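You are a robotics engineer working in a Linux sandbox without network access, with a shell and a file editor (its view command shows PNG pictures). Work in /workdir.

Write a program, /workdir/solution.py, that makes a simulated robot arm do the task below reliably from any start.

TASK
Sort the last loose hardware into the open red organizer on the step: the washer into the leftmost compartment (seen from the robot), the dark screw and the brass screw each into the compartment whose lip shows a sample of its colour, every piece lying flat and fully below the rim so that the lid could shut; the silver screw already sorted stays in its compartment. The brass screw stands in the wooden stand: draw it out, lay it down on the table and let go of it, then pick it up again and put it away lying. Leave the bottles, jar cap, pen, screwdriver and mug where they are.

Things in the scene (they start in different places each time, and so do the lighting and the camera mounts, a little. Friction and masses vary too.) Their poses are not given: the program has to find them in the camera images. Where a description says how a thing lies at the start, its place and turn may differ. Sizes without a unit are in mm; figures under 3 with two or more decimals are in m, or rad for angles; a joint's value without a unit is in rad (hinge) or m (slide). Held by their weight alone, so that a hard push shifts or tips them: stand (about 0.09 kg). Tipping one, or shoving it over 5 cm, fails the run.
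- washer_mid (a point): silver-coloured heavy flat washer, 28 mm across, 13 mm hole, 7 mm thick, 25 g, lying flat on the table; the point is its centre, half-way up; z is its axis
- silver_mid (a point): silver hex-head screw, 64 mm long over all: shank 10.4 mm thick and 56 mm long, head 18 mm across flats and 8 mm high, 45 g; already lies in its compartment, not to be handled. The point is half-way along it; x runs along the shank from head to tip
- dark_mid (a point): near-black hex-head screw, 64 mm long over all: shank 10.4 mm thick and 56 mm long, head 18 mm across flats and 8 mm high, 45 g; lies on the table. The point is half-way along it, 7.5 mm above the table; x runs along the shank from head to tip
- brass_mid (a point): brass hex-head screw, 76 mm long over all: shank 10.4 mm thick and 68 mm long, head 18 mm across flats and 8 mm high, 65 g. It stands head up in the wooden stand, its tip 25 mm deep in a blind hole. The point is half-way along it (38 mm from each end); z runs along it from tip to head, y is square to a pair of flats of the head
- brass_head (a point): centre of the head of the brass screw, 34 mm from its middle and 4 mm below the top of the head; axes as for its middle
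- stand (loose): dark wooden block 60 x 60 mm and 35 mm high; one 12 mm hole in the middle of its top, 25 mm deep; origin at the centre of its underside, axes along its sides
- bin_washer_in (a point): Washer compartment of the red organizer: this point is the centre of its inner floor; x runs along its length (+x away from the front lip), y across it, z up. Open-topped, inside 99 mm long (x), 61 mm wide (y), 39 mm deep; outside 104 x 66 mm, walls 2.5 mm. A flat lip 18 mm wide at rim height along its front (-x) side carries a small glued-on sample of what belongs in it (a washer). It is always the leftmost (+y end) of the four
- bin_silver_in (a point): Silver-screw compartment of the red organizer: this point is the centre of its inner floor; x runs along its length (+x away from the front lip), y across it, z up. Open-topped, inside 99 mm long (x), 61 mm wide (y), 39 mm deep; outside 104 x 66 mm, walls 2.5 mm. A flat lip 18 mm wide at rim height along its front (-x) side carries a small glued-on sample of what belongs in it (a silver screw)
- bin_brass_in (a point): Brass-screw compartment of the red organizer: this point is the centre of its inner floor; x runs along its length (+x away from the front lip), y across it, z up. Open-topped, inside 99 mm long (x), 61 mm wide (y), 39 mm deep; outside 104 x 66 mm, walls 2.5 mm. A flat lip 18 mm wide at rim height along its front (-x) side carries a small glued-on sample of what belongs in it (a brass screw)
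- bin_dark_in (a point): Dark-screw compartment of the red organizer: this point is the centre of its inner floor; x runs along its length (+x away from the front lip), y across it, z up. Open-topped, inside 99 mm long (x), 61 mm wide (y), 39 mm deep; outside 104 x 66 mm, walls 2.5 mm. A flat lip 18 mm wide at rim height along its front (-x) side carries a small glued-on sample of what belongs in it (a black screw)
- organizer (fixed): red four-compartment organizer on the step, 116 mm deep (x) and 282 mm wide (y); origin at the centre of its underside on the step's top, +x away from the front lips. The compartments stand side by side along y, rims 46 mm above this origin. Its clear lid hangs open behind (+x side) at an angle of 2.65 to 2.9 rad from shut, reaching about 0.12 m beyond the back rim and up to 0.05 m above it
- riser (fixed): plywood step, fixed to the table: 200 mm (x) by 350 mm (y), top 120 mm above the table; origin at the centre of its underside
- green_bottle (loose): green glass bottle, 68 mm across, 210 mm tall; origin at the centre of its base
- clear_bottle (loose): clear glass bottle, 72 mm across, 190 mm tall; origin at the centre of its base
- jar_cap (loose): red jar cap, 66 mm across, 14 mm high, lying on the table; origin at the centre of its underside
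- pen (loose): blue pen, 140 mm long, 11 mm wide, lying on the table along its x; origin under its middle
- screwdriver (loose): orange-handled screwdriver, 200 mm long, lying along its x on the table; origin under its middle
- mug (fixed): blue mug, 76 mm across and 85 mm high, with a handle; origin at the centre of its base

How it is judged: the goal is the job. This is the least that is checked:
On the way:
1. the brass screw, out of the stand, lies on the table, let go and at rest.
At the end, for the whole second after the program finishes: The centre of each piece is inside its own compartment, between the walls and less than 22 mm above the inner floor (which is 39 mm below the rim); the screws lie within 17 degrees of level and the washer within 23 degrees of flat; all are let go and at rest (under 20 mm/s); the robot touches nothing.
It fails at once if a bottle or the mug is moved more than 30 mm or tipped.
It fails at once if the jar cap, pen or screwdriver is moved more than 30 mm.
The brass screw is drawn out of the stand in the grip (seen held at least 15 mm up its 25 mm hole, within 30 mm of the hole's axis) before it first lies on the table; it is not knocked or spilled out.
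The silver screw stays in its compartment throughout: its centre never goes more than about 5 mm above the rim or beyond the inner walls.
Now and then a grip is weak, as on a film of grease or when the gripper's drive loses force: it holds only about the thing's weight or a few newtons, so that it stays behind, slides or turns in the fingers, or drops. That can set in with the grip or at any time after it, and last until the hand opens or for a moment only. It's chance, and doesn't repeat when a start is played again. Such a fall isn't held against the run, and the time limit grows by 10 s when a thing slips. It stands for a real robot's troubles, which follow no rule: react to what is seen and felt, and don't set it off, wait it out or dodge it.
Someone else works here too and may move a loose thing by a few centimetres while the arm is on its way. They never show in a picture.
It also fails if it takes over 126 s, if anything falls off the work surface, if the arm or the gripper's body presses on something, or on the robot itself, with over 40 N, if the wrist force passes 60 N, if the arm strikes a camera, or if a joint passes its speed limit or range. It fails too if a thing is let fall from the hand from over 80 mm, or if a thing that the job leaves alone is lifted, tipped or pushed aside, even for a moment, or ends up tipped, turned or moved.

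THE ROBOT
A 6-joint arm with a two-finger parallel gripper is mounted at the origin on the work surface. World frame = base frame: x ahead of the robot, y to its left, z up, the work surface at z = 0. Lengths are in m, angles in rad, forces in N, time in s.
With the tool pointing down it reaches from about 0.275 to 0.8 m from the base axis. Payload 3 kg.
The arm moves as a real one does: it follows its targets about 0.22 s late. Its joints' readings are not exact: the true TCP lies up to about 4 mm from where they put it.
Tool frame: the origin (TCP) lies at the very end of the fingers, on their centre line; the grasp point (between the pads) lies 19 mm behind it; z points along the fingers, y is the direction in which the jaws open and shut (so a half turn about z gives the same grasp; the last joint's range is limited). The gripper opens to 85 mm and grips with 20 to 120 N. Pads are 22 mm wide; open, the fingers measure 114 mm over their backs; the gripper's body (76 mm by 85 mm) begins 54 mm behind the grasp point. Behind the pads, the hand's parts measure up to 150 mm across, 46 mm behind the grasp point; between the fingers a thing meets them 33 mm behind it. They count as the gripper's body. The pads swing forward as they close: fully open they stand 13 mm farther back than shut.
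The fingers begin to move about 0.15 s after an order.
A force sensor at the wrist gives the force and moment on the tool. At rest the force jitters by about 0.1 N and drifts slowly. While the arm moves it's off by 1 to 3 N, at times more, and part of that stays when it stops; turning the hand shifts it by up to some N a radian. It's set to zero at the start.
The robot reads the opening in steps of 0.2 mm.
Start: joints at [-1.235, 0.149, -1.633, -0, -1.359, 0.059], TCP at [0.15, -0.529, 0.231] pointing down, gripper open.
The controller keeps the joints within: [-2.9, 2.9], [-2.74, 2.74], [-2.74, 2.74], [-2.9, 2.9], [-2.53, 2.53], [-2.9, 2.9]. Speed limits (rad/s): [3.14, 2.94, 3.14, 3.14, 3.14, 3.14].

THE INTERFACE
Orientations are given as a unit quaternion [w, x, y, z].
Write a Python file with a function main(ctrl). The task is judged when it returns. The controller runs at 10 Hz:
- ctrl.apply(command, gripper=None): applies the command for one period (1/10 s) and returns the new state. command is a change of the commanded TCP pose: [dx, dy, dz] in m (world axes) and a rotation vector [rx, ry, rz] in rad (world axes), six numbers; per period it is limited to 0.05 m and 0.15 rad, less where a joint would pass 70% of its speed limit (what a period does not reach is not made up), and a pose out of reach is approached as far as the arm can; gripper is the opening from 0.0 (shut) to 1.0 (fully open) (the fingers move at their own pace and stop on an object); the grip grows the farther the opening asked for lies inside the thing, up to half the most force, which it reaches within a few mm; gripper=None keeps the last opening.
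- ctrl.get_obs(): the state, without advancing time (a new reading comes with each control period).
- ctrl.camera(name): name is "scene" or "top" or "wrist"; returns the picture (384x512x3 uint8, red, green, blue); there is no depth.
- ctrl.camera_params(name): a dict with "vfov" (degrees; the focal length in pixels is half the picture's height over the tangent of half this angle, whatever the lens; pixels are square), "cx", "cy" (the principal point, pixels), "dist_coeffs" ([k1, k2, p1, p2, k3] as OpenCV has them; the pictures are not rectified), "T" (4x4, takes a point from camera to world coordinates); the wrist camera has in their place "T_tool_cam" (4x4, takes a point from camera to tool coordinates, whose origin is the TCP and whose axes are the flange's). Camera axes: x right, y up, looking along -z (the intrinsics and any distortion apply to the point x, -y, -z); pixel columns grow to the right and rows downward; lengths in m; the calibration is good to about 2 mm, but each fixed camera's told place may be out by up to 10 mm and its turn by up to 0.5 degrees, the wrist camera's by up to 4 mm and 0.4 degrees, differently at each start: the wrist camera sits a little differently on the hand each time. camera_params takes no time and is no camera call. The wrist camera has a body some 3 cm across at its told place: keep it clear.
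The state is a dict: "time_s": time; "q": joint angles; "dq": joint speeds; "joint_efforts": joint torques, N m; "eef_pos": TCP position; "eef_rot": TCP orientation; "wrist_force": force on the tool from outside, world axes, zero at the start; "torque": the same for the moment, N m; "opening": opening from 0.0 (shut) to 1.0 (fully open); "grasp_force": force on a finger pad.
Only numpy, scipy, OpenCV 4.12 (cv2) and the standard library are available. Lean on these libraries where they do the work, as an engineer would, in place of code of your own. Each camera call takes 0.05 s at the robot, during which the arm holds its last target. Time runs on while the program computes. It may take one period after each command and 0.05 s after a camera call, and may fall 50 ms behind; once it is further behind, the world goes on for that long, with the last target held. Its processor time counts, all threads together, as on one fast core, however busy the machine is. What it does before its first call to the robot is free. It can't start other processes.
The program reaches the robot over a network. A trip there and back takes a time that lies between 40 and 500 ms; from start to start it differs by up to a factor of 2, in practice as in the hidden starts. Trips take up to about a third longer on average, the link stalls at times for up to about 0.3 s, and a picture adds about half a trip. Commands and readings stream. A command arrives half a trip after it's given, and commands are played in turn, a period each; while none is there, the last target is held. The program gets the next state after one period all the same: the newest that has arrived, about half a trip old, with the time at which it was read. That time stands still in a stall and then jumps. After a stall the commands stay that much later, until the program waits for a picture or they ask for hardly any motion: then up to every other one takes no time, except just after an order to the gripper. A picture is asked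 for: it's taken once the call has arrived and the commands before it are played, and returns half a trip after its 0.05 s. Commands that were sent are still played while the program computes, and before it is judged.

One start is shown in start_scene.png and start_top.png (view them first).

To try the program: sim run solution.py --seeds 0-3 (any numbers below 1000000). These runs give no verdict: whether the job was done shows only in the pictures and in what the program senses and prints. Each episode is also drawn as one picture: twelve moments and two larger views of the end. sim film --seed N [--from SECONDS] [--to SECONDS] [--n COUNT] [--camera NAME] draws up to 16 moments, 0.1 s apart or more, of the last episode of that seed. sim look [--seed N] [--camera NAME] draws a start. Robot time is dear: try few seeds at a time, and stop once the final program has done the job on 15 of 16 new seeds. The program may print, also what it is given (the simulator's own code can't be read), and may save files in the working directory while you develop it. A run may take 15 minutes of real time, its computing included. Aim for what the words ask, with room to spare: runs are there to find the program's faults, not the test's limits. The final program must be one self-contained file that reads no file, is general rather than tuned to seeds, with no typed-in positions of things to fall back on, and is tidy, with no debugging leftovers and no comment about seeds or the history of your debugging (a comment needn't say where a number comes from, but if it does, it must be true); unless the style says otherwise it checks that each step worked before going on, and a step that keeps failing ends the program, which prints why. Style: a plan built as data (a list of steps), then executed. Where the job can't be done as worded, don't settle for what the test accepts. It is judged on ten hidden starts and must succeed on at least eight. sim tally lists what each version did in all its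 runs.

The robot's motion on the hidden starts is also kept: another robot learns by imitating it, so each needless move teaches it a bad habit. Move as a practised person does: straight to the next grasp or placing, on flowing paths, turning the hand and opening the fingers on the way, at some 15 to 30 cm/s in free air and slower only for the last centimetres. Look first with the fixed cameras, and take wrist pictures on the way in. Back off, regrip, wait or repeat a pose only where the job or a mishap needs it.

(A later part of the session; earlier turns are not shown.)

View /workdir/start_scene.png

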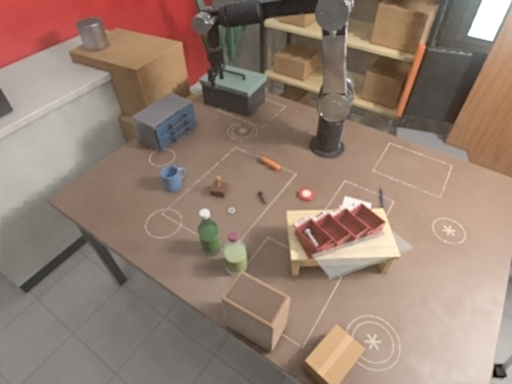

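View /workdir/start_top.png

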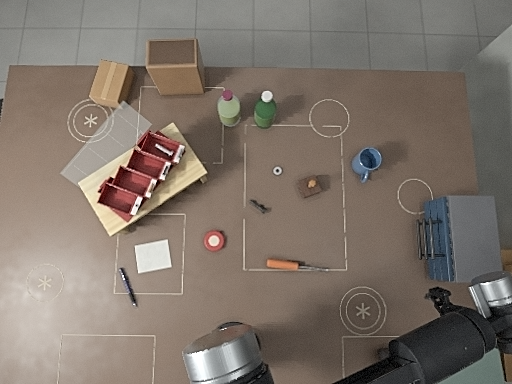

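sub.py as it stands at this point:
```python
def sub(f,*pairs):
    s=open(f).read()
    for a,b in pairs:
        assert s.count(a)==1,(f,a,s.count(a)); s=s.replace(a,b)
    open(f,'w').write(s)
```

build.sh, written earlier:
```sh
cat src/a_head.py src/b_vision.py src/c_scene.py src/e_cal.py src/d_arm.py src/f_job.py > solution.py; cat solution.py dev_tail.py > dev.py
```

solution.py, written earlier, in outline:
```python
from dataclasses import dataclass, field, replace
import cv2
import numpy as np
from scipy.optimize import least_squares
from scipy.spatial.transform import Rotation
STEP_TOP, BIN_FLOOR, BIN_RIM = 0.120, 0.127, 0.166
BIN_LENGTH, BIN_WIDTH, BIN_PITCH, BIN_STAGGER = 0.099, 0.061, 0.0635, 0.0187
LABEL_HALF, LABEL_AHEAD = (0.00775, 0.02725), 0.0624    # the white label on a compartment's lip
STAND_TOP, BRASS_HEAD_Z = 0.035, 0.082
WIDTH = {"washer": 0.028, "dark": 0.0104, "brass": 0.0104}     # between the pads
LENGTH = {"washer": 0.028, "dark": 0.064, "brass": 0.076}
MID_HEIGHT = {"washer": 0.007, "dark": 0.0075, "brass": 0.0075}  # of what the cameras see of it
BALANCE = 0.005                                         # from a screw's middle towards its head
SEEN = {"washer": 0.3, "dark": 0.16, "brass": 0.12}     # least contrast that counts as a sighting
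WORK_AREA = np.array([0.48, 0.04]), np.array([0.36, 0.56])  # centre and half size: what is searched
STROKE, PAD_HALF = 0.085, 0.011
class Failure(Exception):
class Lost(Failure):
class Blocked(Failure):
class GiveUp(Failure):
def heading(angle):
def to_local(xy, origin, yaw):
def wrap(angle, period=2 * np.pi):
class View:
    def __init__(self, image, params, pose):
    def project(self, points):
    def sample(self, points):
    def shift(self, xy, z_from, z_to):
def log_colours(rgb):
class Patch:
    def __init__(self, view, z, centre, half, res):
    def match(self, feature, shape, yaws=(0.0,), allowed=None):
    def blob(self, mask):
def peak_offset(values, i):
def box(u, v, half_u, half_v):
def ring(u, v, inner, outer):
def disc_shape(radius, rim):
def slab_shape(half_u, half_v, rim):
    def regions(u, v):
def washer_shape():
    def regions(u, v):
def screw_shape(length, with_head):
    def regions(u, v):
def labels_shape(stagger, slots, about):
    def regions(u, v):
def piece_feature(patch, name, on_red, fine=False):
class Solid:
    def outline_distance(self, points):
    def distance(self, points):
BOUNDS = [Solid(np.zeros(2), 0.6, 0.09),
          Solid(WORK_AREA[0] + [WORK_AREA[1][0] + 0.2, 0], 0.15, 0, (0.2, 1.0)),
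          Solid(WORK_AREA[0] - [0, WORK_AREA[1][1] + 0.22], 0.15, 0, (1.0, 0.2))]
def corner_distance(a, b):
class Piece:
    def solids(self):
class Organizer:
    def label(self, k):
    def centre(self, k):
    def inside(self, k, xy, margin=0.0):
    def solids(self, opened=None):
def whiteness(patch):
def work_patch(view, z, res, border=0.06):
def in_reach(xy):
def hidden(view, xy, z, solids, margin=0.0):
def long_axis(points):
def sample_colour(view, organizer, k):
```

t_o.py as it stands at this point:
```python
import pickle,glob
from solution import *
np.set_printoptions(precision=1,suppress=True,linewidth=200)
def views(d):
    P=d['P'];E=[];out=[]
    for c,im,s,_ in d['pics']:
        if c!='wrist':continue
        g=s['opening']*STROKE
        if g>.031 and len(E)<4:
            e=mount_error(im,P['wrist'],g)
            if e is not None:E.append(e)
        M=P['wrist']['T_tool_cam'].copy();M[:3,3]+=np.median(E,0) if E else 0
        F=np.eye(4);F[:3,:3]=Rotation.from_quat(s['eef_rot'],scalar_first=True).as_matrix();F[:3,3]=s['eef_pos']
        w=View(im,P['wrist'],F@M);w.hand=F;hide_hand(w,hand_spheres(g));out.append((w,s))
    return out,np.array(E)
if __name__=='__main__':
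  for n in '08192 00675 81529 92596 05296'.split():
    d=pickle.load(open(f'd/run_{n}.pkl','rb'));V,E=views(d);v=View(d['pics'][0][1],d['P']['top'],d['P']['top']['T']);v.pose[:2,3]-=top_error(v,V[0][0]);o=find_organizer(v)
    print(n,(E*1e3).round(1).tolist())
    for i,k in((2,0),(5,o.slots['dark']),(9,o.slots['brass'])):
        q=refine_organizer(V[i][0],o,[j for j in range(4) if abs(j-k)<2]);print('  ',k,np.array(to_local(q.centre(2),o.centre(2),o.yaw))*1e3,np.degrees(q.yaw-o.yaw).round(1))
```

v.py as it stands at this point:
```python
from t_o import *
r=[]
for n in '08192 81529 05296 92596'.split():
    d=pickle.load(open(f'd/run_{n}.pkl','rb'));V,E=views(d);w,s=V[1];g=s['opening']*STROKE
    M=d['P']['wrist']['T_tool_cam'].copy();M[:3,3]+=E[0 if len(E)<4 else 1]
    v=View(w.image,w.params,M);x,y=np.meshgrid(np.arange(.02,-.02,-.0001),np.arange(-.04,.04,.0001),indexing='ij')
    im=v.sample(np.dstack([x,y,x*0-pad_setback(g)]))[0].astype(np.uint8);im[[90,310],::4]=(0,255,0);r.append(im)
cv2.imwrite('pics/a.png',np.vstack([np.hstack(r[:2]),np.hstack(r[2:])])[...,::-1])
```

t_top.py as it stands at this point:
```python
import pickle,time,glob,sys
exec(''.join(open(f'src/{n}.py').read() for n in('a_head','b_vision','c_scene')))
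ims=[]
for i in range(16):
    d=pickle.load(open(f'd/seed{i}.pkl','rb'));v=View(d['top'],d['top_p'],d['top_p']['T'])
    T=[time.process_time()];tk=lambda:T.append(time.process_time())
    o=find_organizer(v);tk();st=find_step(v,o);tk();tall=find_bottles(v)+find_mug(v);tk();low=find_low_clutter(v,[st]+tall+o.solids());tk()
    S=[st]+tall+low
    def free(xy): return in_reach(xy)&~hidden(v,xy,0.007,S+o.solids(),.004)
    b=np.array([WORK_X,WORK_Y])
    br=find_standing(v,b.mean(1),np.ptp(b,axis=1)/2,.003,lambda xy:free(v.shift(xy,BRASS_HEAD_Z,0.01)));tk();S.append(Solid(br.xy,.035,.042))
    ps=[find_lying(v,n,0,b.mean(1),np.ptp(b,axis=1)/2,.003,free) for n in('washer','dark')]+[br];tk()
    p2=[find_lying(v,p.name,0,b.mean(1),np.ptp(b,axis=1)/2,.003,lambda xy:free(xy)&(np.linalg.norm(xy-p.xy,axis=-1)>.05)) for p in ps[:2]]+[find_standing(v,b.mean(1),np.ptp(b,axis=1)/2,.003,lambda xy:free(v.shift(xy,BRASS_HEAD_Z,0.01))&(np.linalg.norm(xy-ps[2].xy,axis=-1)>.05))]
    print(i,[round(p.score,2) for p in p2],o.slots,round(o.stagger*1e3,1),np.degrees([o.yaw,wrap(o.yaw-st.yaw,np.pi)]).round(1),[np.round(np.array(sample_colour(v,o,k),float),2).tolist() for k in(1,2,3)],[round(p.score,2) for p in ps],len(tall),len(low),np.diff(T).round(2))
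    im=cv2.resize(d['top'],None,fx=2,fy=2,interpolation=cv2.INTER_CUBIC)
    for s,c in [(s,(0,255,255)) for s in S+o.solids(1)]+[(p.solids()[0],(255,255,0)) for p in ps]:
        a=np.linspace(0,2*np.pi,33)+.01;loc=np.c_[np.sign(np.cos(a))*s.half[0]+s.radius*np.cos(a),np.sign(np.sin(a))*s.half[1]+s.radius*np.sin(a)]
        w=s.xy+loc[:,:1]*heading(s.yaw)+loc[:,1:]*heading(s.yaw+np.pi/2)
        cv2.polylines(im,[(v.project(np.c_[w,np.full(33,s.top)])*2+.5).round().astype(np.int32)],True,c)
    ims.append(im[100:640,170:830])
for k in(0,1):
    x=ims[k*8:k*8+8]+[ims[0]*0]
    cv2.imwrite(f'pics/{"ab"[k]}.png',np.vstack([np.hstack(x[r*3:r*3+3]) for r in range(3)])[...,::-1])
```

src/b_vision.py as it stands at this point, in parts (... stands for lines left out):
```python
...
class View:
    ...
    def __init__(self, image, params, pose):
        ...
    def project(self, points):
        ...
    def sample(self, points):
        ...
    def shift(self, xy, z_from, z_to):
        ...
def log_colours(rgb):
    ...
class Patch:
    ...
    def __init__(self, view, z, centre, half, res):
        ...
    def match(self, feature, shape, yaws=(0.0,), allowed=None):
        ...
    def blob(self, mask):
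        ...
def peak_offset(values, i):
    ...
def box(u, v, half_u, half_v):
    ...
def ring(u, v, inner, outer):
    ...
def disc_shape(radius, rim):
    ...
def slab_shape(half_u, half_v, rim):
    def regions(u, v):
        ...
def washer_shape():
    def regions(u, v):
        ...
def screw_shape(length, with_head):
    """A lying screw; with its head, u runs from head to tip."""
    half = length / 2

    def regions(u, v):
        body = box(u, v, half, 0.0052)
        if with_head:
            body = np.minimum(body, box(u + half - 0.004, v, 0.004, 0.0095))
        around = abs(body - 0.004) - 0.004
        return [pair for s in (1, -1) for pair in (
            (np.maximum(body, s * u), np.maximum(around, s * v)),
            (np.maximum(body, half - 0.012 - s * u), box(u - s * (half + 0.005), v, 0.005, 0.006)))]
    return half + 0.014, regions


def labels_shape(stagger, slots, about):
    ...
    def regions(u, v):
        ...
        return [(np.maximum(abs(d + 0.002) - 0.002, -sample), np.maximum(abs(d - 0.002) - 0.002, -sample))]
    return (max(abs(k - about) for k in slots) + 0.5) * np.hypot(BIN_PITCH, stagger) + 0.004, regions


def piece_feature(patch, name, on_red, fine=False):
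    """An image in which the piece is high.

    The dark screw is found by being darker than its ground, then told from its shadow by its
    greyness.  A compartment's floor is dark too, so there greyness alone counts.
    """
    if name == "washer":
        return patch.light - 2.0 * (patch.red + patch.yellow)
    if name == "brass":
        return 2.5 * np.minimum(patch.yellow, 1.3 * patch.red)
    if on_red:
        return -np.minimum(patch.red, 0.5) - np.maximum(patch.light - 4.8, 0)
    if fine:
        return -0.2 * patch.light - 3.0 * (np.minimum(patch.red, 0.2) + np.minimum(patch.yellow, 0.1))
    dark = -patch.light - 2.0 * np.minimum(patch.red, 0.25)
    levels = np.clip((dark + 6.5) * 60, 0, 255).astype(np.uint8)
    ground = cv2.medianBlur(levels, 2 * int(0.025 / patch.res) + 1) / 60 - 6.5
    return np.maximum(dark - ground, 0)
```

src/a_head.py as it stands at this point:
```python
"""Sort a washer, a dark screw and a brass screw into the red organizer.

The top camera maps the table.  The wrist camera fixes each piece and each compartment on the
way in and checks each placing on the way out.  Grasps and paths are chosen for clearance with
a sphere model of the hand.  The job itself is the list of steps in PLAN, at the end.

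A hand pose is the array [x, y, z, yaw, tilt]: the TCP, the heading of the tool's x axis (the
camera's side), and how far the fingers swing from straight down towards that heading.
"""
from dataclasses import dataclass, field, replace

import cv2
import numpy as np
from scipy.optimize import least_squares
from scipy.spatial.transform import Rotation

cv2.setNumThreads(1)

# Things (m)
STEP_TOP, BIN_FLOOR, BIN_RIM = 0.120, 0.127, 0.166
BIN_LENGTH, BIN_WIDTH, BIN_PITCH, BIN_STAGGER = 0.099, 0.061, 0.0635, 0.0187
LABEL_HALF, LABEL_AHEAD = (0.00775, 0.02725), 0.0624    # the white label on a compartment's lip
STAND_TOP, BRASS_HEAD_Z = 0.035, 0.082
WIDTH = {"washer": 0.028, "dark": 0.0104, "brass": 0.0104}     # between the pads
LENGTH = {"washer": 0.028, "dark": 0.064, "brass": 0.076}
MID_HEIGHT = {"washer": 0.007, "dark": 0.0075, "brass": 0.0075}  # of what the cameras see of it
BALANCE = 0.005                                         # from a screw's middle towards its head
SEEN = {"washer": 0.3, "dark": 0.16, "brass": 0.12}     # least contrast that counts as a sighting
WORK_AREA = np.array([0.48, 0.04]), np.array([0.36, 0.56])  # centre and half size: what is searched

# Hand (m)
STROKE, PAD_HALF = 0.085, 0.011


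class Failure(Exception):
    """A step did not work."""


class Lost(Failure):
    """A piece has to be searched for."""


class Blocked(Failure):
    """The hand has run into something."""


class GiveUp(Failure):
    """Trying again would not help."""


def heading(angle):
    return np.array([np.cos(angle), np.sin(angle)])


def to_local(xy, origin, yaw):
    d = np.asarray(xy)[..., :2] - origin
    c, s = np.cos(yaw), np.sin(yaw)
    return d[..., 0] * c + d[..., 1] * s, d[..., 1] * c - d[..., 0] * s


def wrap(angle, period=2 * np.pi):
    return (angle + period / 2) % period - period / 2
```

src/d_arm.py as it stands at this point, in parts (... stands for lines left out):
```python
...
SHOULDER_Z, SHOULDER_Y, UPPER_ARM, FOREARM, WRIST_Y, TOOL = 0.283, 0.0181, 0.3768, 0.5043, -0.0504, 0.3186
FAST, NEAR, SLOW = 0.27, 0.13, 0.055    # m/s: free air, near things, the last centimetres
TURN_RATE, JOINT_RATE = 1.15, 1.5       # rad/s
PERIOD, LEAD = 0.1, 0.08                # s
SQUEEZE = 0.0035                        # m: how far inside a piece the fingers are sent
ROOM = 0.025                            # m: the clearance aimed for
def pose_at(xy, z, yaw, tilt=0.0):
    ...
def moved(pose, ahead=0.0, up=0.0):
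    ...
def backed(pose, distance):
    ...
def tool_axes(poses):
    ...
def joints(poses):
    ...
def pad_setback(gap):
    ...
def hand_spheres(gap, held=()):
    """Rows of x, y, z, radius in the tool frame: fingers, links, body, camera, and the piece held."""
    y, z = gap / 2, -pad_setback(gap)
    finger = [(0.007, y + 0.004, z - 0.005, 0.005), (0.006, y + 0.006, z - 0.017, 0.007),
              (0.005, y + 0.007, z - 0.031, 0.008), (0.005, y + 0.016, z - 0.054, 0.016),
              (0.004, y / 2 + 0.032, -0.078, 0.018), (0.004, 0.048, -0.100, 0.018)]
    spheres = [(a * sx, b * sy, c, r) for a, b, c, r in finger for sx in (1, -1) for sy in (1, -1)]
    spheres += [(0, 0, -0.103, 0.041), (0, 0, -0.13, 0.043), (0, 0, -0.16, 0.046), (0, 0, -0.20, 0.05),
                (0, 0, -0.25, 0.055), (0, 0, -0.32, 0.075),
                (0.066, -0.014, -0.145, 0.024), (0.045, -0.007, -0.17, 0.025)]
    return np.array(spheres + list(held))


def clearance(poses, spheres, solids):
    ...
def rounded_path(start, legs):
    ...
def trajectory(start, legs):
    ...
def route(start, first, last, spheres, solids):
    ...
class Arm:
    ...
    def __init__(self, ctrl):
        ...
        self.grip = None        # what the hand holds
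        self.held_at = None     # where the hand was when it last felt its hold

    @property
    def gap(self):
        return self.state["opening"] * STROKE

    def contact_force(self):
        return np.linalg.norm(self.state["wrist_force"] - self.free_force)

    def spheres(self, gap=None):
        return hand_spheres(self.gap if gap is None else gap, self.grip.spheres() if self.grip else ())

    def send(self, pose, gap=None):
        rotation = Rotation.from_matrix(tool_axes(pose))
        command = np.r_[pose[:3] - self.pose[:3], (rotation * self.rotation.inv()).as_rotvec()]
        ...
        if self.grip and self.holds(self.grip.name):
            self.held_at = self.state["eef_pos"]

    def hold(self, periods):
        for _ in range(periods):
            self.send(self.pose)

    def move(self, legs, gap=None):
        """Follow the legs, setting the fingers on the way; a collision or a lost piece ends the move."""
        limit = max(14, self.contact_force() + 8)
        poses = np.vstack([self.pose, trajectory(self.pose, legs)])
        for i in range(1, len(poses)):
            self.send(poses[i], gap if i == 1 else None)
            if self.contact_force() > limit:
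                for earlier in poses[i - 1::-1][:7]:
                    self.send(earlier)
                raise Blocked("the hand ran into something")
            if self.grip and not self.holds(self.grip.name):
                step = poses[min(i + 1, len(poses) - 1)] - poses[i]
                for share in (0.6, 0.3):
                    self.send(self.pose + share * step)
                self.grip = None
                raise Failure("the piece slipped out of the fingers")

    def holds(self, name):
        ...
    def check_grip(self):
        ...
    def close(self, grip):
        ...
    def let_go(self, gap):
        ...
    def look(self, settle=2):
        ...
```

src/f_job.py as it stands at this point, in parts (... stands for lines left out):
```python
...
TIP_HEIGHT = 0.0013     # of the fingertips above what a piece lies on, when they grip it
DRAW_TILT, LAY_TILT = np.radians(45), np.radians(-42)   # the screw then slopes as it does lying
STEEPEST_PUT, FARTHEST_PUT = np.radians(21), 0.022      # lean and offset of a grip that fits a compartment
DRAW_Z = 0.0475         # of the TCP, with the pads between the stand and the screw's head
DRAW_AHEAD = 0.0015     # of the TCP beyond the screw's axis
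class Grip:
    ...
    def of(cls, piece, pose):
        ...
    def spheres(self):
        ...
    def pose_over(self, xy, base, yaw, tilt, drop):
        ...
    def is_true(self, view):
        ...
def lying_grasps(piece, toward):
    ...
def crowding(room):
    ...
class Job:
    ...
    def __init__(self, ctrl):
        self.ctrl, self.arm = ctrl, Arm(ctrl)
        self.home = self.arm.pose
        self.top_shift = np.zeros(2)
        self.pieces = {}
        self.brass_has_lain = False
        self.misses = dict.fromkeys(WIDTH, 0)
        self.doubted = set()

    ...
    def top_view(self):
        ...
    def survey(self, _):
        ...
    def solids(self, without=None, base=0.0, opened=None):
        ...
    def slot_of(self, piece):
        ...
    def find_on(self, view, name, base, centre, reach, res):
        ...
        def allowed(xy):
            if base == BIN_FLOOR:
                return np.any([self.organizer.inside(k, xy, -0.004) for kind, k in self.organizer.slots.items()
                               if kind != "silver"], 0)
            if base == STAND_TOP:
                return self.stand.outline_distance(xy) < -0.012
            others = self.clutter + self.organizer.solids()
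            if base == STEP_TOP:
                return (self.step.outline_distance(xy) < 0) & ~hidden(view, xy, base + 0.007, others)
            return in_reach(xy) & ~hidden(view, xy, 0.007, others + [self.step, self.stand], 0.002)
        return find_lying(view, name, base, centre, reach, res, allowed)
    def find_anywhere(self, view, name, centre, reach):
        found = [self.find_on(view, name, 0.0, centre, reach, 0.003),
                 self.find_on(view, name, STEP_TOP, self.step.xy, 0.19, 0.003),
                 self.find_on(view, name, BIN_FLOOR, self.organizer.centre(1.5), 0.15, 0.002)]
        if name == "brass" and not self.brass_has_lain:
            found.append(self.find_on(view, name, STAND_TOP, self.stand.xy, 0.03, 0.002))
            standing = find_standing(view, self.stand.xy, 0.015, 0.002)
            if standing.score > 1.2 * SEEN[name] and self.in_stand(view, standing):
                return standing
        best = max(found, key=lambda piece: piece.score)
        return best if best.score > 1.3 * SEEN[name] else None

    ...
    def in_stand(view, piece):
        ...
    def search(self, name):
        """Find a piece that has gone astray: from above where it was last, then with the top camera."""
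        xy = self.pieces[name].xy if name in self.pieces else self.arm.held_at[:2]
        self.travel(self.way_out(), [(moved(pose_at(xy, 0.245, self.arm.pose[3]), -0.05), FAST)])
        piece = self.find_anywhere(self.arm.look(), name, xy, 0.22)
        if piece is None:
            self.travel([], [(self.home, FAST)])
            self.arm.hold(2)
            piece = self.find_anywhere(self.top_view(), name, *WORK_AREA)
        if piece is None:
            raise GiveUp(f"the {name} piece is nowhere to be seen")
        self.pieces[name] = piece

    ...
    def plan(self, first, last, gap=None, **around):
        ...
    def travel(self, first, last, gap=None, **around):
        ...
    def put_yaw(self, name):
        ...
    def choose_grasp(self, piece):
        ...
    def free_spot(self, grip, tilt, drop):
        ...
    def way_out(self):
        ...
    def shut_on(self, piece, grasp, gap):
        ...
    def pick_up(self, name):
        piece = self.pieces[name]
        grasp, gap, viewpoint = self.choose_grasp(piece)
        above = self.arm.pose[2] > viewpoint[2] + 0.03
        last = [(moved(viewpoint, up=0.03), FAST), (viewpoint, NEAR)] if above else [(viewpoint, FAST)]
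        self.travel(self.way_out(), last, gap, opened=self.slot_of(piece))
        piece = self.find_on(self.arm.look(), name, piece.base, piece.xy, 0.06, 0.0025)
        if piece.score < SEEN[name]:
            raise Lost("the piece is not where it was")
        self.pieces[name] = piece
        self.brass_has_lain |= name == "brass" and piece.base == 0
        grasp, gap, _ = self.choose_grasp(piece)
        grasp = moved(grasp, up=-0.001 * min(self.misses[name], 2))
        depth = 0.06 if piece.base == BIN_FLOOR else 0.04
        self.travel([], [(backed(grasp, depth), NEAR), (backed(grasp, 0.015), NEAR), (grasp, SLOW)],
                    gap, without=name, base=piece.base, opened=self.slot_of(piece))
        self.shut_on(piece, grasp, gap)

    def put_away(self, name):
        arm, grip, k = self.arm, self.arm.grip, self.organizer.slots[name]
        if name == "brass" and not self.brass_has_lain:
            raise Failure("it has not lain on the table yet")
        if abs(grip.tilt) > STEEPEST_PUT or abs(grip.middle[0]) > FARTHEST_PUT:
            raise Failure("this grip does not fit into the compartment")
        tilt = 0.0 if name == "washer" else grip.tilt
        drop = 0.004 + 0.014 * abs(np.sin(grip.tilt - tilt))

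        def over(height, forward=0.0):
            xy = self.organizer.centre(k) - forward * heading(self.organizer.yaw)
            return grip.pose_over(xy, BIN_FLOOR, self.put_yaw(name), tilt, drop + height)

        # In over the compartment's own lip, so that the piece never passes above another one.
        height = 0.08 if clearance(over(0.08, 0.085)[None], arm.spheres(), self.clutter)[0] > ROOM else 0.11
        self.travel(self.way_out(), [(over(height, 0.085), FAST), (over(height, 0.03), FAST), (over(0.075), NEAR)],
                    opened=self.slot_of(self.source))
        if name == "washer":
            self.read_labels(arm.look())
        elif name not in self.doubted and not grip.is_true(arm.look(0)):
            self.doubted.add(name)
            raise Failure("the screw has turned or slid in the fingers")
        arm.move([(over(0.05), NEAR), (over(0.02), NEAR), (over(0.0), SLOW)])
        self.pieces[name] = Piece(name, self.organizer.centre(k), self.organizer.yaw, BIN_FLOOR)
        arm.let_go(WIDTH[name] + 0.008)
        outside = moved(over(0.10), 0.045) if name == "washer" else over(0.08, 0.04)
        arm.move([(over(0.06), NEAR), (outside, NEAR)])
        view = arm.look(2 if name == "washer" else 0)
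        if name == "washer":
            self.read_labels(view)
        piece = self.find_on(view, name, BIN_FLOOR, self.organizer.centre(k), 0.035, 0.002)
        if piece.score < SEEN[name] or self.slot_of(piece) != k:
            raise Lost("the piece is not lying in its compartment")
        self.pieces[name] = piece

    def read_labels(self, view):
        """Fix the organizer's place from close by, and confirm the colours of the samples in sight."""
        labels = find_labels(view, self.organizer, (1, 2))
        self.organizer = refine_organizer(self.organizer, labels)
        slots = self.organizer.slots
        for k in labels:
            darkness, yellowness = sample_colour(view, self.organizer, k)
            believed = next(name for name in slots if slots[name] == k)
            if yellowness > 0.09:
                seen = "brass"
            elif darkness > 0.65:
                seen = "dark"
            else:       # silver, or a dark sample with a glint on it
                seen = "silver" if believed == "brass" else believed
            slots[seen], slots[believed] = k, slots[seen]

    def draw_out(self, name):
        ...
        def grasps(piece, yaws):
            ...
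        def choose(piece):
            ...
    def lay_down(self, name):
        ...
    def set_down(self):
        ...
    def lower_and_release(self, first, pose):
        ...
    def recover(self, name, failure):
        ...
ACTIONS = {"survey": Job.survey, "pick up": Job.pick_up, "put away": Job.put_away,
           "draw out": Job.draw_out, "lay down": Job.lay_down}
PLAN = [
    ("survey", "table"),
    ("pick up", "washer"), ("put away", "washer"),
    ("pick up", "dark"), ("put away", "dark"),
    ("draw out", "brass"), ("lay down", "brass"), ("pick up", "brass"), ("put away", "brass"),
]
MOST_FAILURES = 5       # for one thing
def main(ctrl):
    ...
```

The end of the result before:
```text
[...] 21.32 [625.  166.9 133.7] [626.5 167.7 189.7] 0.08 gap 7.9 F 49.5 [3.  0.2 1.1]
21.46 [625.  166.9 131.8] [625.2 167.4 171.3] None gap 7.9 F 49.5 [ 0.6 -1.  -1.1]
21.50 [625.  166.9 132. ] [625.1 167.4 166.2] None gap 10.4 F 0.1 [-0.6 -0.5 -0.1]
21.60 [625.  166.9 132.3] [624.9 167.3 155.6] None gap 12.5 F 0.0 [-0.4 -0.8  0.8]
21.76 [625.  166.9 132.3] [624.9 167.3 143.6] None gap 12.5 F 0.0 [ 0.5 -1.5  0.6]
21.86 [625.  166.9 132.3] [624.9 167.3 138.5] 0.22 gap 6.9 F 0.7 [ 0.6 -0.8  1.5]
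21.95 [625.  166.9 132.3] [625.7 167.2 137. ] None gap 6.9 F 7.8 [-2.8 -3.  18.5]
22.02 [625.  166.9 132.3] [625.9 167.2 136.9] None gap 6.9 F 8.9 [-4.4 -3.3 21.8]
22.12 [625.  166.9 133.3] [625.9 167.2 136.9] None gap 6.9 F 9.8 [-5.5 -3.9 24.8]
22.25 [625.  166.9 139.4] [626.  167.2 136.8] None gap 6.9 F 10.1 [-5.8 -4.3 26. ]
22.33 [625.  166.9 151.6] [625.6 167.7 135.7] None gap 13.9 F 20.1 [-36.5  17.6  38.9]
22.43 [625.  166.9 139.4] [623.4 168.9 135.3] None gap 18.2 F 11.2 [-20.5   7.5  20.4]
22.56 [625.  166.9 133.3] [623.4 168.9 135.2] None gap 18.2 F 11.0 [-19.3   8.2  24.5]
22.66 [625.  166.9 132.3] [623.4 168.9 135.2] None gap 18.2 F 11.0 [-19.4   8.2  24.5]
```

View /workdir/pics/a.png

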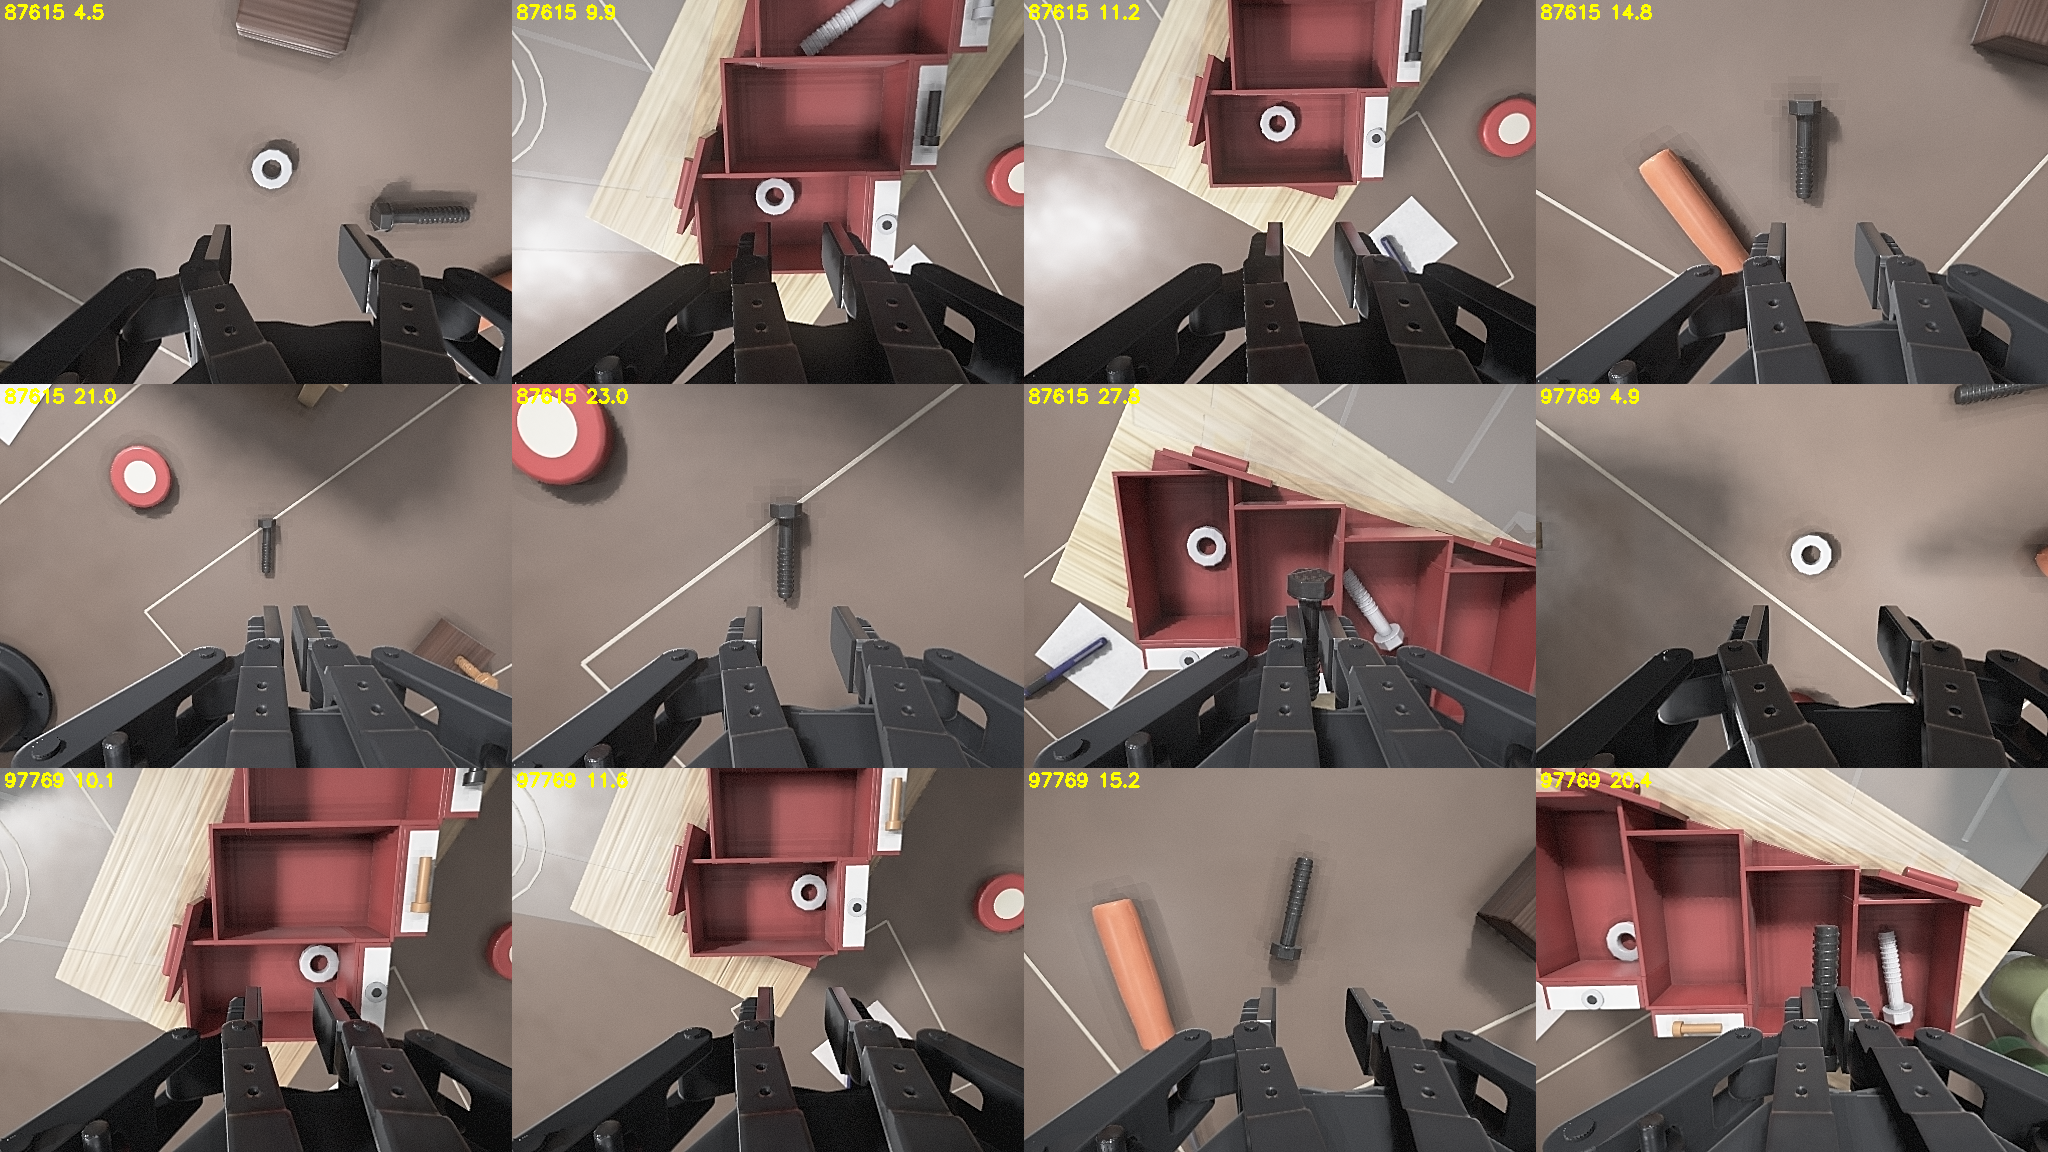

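```bash
cd /workdir; cat >> src/c_scene.py <<'E'
def centre_on_walls(view, organizer, k):
    """Shift the organizer sideways so that the tops of the walls beside compartment k match the view."""
    res, reach = 0.00025, 56
    along, across = heading(organizer.yaw), heading(organizer.yaw + np.pi / 2)
    u, v = np.meshgrid(np.arange(0.0, 0.028, 0.001), np.arange(-reach - 14, reach + 15) * res)
    profiles = []
    for wall in range(max(k - 1, 0), min(k + 3, 5)):
        start = organizer.centre(wall - 0.5)
        rgb, seen = view.sample(np.dstack([start + u[..., None] * along + v[..., None] * across, 0 * u + BIN_RIM]))
        if seen.mean() > 0.8:
            light = np.median(log_colours(rgb)[0], axis=1)
            top = cv2.blur(light[:, None], (1, 7)).ravel()
            edges = top[14:-14] - top[4:-24], top[14:-14] - top[24:-4]
            profiles.append(np.clip(edges[0], -0.05, 0.15) + np.clip(edges[1], -0.05, 0.15))
    score = np.mean(profiles, 0) if profiles else np.zeros(1)
    print('    walls', len(profiles), score.max().round(2), np.max(score[abs(np.arange(len(score))-score.argmax())>16]).round(2), end=' ')
    if score.max() < 0.06:
        return organizer
    return replace(organizer, xy=organizer.xy + (score.argmax() - reach) * res * across)


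E
sh build.sh; cat > v.py <<'E'
from t_o import *
for n,idx in [(n,(6,10)) for n in '08192 00675 81529 92596 05296'.split()]+[('87615',(7,)),('97769',(5,)),('85739',(8,9))]:
    d=pickle.load(open(f'd/run_{n}.pkl','rb'));V,E=views(d);v=View(d['pics'][0][1],d['P']['top'],d['P']['top']['T']);v.pose[:2,3]-=top_error(v,V[0][0]);o=find_organizer(v)
    for i in idx:
        w=V[i][0];k=o.slots['dark' if i<10 else 'brass'];L=find_labels(w,o,range(4));q=refine_organizer(o,L);r=centre_on_walls(w,o,k)
        print(n,k,len(L),'labels %.1f walls %.1f'%tuple(to_local(x.centre(k),o.centre(k),o.yaw)[1]*1e3 for x in(q,r)))
E
python3 v.py
cat > v2.py <<'E'
import pickle,solution as S
from solution import *
sc=[]
for i in range(16):
    d=pickle.load(open(f'd/seed{i}.pkl','rb'));v=View(d['top'],d['top_p'],d['top_p']['T'])
    o=find_organizer(v);st,cl=find_step(v,o);cl+=find_bottles(v)+find_mug(v);K=cl+[replace(st,bottom=0)]+o.solids();K+=find_low_clutter(v,K)
    br=find_standing(v,*WORK_AREA,.003,lambda xy:in_reach(xy)&~hidden(v,xy,BRASS_HEAD_Z,K));K.append(Solid(br.xy,.035,.042))
    p=Patch(v,.0075,WORK_AREA[0],WORK_AREA[1]+.05,.003);al=in_reach(p.xy)&~hidden(v,p.xy,.007,K,.002)
    t=find_lying(v,'dark',0,*WORK_AREA,.003,lambda xy:in_reach(xy)&~hidden(v,xy,.007,K,.002));sc.append((p,al,t.xy))
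def feat(p,a,b):
    dark=-a*p.light-b*np.clip(p.red+p.yellow,0.03,.35)
    g=cv2.medianBlur(np.clip((dark-np.median(dark))*80+128,0,255).astype(np.uint8),17)/80-1.6+np.median(dark)
    return np.maximum(dark-g,0)
def shp(w,gap):
    half=.032
    def regions(u,v):
        body=box(u,v,half,w);around=abs(body-.004-gap)-.004
        return [pair for s in(1,-1) for pair in((np.maximum(body,s*u),np.maximum(around,s*v)),(np.maximum(body,half-.012-s*u),box(u-s*(half+.005+gap),v,.005,.006)))]
    return half+.014+gap,regions
for a,b,w,gap in[(1,1,.0052,0),(1,1,.0052,.004),(1,2.5,.0052,.004),(1,4,.0052,.004),(1,2.5,.0052,.007),(.5,4,.0052,.004)]:
    R=[]
    for p,al,xy in sc:
        f=feat(p,a,b);near=np.linalg.norm(p.xy-xy,axis=-1)<.04;Y=np.radians(np.arange(0,180,12))
        R.append([p.match(f,shp(w,gap),Y,m)[2] for m in(al&near,al&~near)])
    R=np.array(R);print(a,b,w,gap,'true min %.2f false max %.2f ratio min %.2f'%(R[:,0].min(),R[:,1].max(),(R[:,0]/R[:,1]).min()),np.argmin(R[:,0]/R[:,1]),np.sort(R[:,0]/R[:,1])[:4].round(2))
E
python3 v2.py
```

```text
    walls 4 0.21 0.07 08192 2 2 labels 5.8 walls 8.5
    walls 3 0.2 0.09 08192 3 2 labels 6.3 walls 8.5
    walls 4 0.22 0.08 00675 1 1 labels -1.4 walls 2.2
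    walls 3 0.23 0.13 00675 3 2 labels -1.6 walls 1.8
    walls 3 0.19 0.14 81529 3 2 labels -4.2 walls -2.0
    walls 4 0.2 0.14 81529 2 2 labels -5.7 walls -3.5
    walls 4 0.19 0.1 92596 1 0 labels 0.0 walls -3.2
    walls 3 0.2 0.12 92596 3 2 labels -4.4 walls -1.5
    walls 3 0.23 0.14 05296 3 1 labels 6.0 walls 5.7
    walls 4 0.21 0.15 05296 2 2 labels 5.5 walls 6.3
    walls 4 0.21 0.08 87615 1 0 labels 0.0 walls 9.2
    walls 4 0.19 0.12 97769 2 1 labels 5.6 walls 7.5
    walls 4 0.16 0.11 85739 1 1 labels 1.1 walls 4.5
    walls 4 0.16 0.09 85739 1 1 labels 0.7 walls 2.2
1 1 0.0052 0 true min 0.19 false max 0.27 ratio min 1.08 6 [1.08 1.26 1.27 1.66]
1 1 0.0052 0.004 true min 0.25 false max 0.32 ratio min 1.18 10 [1.18 1.36 1.38 1.53]
1 2.5 0.0052 0.004 true min 0.29 false max 0.34 ratio min 1.53 7 [1.53 1.74 1.97 1.98]
1 4 0.0052 0.004 true min 0.34 false max 0.33 ratio min 1.54 3 [1.54 1.67 1.83 1.95]
1 2.5 0.0052 0.007 true min 0.33 false max 0.35 ratio min 1.59 7 [1.59 1.79 2.01 2.05]
0.5 4 0.0052 0.004 true min 0.15 false max 0.20 ratio min 1.02 9 [1.02 1.05 1.47 1.48]
```

```bash
cd /workdir; cat > v.py <<'E'
from t_o import *
R=[]
for n,i in [('08192',6),('00675',6),('92596',10),('87615',7),('97769',5),('85739',8)]:
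    d=pickle.load(open(f'd/run_{n}.pkl','rb'));V,E=views(d);v=View(d['pics'][0][1],d['P']['top'],d['P']['top']['T']);v.pose[:2,3]-=top_error(v,V[0][0]);o=find_organizer(v)
    w=V[i][0];k=o.slots['dark' if i<10 else 'brass'];r=centre_on_walls(w,o,k)
    u,y=np.meshgrid(np.arange(.06,-.07,-.00025),np.arange(.11,-.11,-.00025),indexing='ij')
    im=w.sample(np.dstack([r.centre(k)+u[...,None]*heading(r.yaw)+y[...,None]*heading(r.yaw+np.pi/2),u*0+.166]))[0].astype(np.uint8)
    for c in(-95.25,-31.75,0,31.75,95.25): im[::6,int((110-c)*4)]=(0,255,0)
    R.append(im)
cv2.imwrite('pics/a.png',np.vstack([np.hstack(R[i:i+2]) for i in(0,2,4)])[...,::-1])
E
python3 v.py
```

View /workdir/pics/a.png

```text
    walls 4 0.21 0.07     walls 4 0.22 0.08     walls 3 0.2 0.12     walls 4 0.21 0.08     walls 4 0.19 0.12     walls 4 0.16 0.11
```

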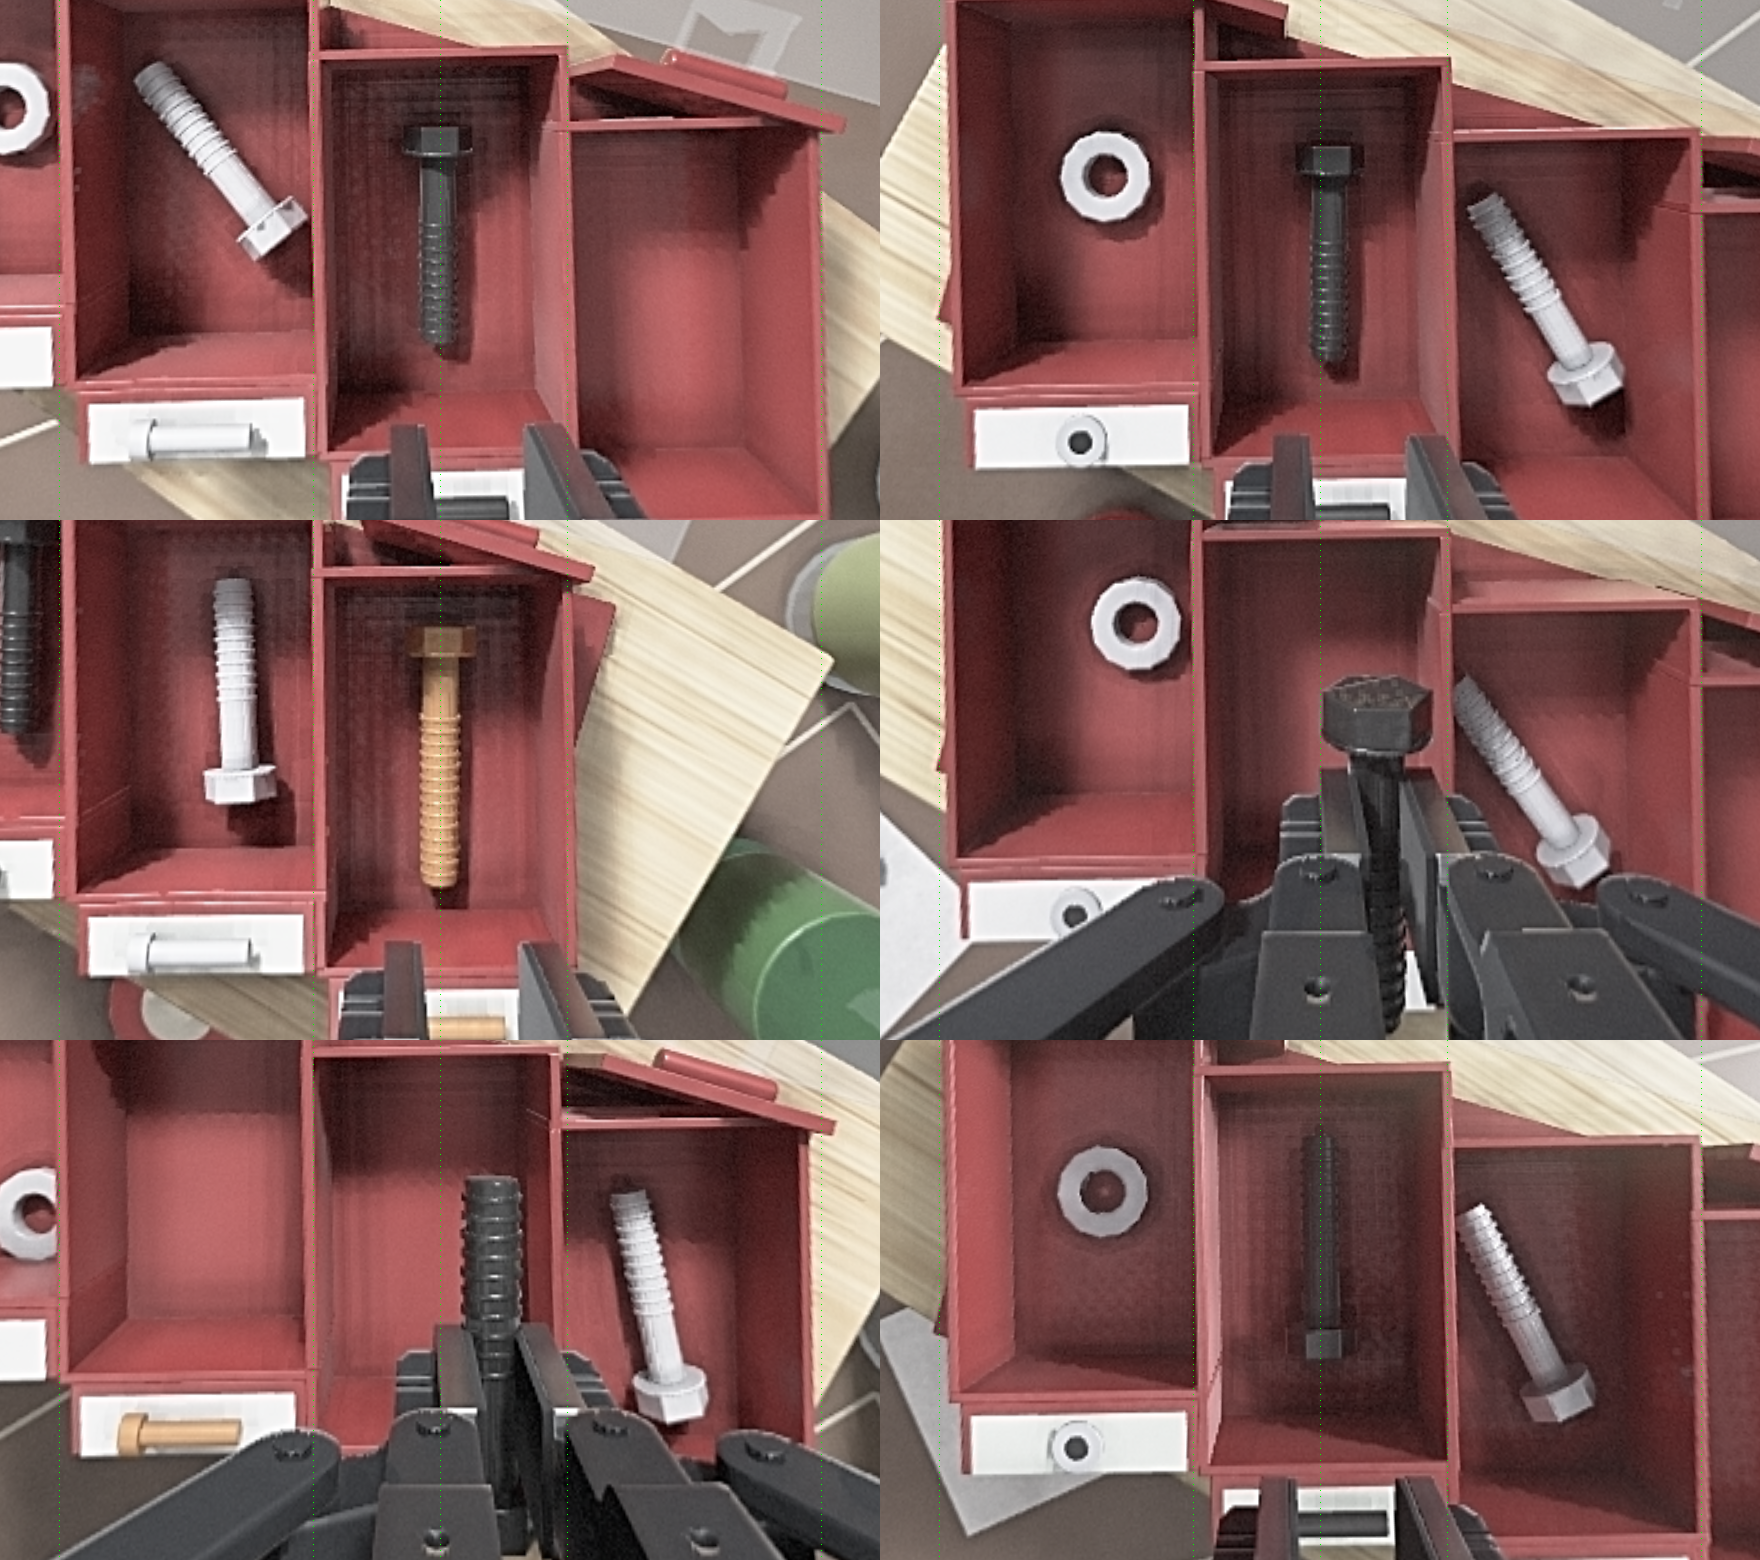

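```bash
cd /workdir; python3 - <<'E'
from sub import sub
import re
s=open('src/c_scene.py').read()
s=re.sub(r"    print\('    walls'.*\n","",s);open('src/c_scene.py','w').write(s)
sub('src/b_vision.py',
('''        around = abs(body - 0.004) - 0.004
''','''        around = abs(body - gap - 0.004) - 0.004
'''),
("box(u - s * (half + 0.005), v, 0.005, 0.006)","box(u - s * (half + gap + 0.005), v, 0.005, 0.006)"),
("    return half + 0.014, regions","    return half + gap + 0.014, regions"),
('''    """A lying screw; with its head, u runs from head to tip."""
    half = length / 2
''','''    """A lying screw: a plain bar, with room for its shadow, or with its head, u running to the tip."""
    half, gap = length / 2, 0.0 if with_head else 0.005
'''),
("        return -np.minimum(patch.red, 0.5) - np.maximum(patch.light - 4.8, 0)","        return -1.5 * (np.minimum(patch.red, 0.5) + np.maximum(patch.light - 4.8, 0))"),
('''    dark = -patch.light - 2.0 * np.minimum(patch.red, 0.25)
    levels = np.clip((dark + 6.5) * 60, 0, 255).astype(np.uint8)
    ground = cv2.medianBlur(levels, 2 * int(0.025 / patch.res) + 1) / 60 - 6.5
''','''    dark = 7.0 - patch.light - 3.0 * np.clip(patch.red + patch.yellow, 0.03, 0.35)
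    ground = cv2.medianBlur(np.clip(60 * dark, 0, 255).astype(np.uint8), 2 * int(0.025 / patch.res) + 1) / 60
'''),
("The dark screw is found by being darker than its ground, then told from its shadow by its\n    greyness.","The dark screw is found as darker and greyer than its ground, then told from its shadow by\n    its greyness."))
sub('src/a_head.py',('"dark": 0.16, "brass": 0.12','"dark": 0.22, "brass": 0.13'))
sub('src/d_arm.py',
("(0.005, y + 0.007, z - 0.031, 0.008), (0.005, y + 0.016, z - 0.054, 0.016),\n","(0.005, y + 0.007, z - 0.031, 0.008), (0.010, y + 0.009, z - 0.047, 0.010),\n              (0.005, y + 0.025, z - 0.056, 0.011),\n"),
('''    def move(self, legs, gap=None):
        """Follow the legs, setting the fingers on the way; a collision or a lost piece ends the move."""
        limit = max(14, self.contact_force() + 8)
''','''    def move(self, legs, gap=None, guarded=True):
        """Follow the legs, setting the fingers on the way; a collision or a lost piece ends the move."""
'''),
('''            if self.contact_force() > limit:
''','''            under_way = np.linalg.norm(self.state["eef_pos"] - poses[0, :3]) > 0.008
            if guarded and under_way and np.linalg.norm(self.state["wrist_force"] - self.free_force) > 14:
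'''),
('''    def contact_force(self):
        return np.linalg.norm(self.state["wrist_force"] - self.free_force)

''',''))
sub('src/f_job.py',
('''        elif name not in self.doubted and not grip.is_true(arm.look(0)):
            self.doubted.add(name)
            raise Failure("the screw has turned or slid in the fingers")
''','''        else:
            view = arm.look(1)
            self.organizer = centre_on_walls(view, self.organizer, k)
            if name not in self.doubted and not grip.is_true(view):
                self.doubted.add(name)
                raise Failure("the screw has turned or slid in the fingers")
'''),
("drop = 0.004 + 0.014","drop = 0.006 + 0.014"),
("arm.move([(over(0.06), NEAR), (outside, NEAR)])","arm.move([(over(0.06), NEAR), (outside, NEAR)], guarded=False)"),
("labels = find_labels(view, self.organizer, (1, 2))","labels = find_labels(view, self.organizer, (1, 2, 3))"),
('''        piece = self.find_anywhere(self.arm.look(), name, xy, 0.22)
''','''        view = self.arm.look()
        self.read_labels(view)
        piece = self.find_anywhere(view, name, xy, 0.22)
'''),
('''            return in_reach(xy) & ~hidden(view, xy, 0.007, others + [self.step, self.stand], 0.002)
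''','''            if view.hand is None:       # from far above, the shadows under the step look like screws
                others += [replace(self.step, bottom=0.0)] + [Solid(spot, 0.01, 0.03) for spot in self.vacant]
            return in_reach(xy) & ~hidden(view, xy, 0.007, others + [self.step, self.stand], 0.002)
'''),
('''        self.doubted = set()
''','''        self.doubted = set()    # pieces that have once been seen to sit badly in the fingers
        self.vacant = []        # places where a piece was expected, and the wrist camera found none
'''),
('''        piece = self.find_on(self.arm.look(), name, piece.base, piece.xy, 0.06, 0.0025)
        if piece.score < SEEN[name]:
''','''        piece = self.find_on(self.arm.look(), name, piece.base, piece.xy, 0.06, 0.0025)
        if piece.score < SEEN[name]:
            self.vacant.append(self.pieces[name].xy)
'''),
("best.score > 1.3 * SEEN[name]","best.score > 1.2 * SEEN[name]"))
E
sh build.sh; python3 t_plan.py d/seed{0..15}.pkl > /tmp/o; grep -E "FAIL|Error|survey" /tmp/o; cat > v.py <<'E'
from t_o import *
for n in '08192 00675 81529 92596 05296'.split():
    d=pickle.load(open(f'd/run_{n}.pkl','rb'));V,E=views(d);out=[]
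    for i,name,base in((4,'dark',0),(6,'dark',.127),(8,'brass',0),(10,'brass',.127),(7,'dark',0),(8,'dark',0),(4,'washer',0),(1,'brass',0)):
        w,s=V[i];c=s['eef_pos'][:2]+.03*w.hand[:2,0]
        out.append(round(find_lying(w,name,base,c,.03 if base else .06,.0025).score,2))
    print(n,out)
E
python3 v.py
```

```text
d/seed0.pkl survey 1.58 [0.16, 0.6, 0.47]
08192 [0.75, 0.44, 0.4, 0.56, 0.22, 0.23, 0.06, 0.06]
00675 [0.61, 0.4, 0.33, 0.5, 0.18, 0.33, 0.08, 0.15]
81529 [0.75, 0.51, 0.33, 0.5, 0.3, 0.34, 0.07, 0.04]
92596 [0.61, 0.51, 0.42, 0.52, 0.28, 0.35, 0.04, 0.16]
05296 [0.64, 0.49, 0.37, 0.54, 0.19, 0.09, 0.06, 0.05]
Traceback (most recent call last):
  File "/workdir/t_plan.py", line 29, in <module>
    try: ACTIONS[a](j,n)
         ~~~~~~~~~~^^^^^
  File "/workdir/solution.py", line 1137, in put_away
    self.organizer = centre_on_walls(view, self.organizer, k)
                     ~~~~~~~~~~~~~~~^^^^^^^^^^^^^^^^^^^^^^^^^
  File "/workdir/solution.py", line 513, in centre_on_walls
    rgb, seen = view.sample(np.dstack([start + u[..., None] * along + v[..., None] * across, 0 * u + BIN_RIM]))
                ^^^^^^^^^^^
AttributeError: 'NoneType' object has no attribute 'sample'
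```

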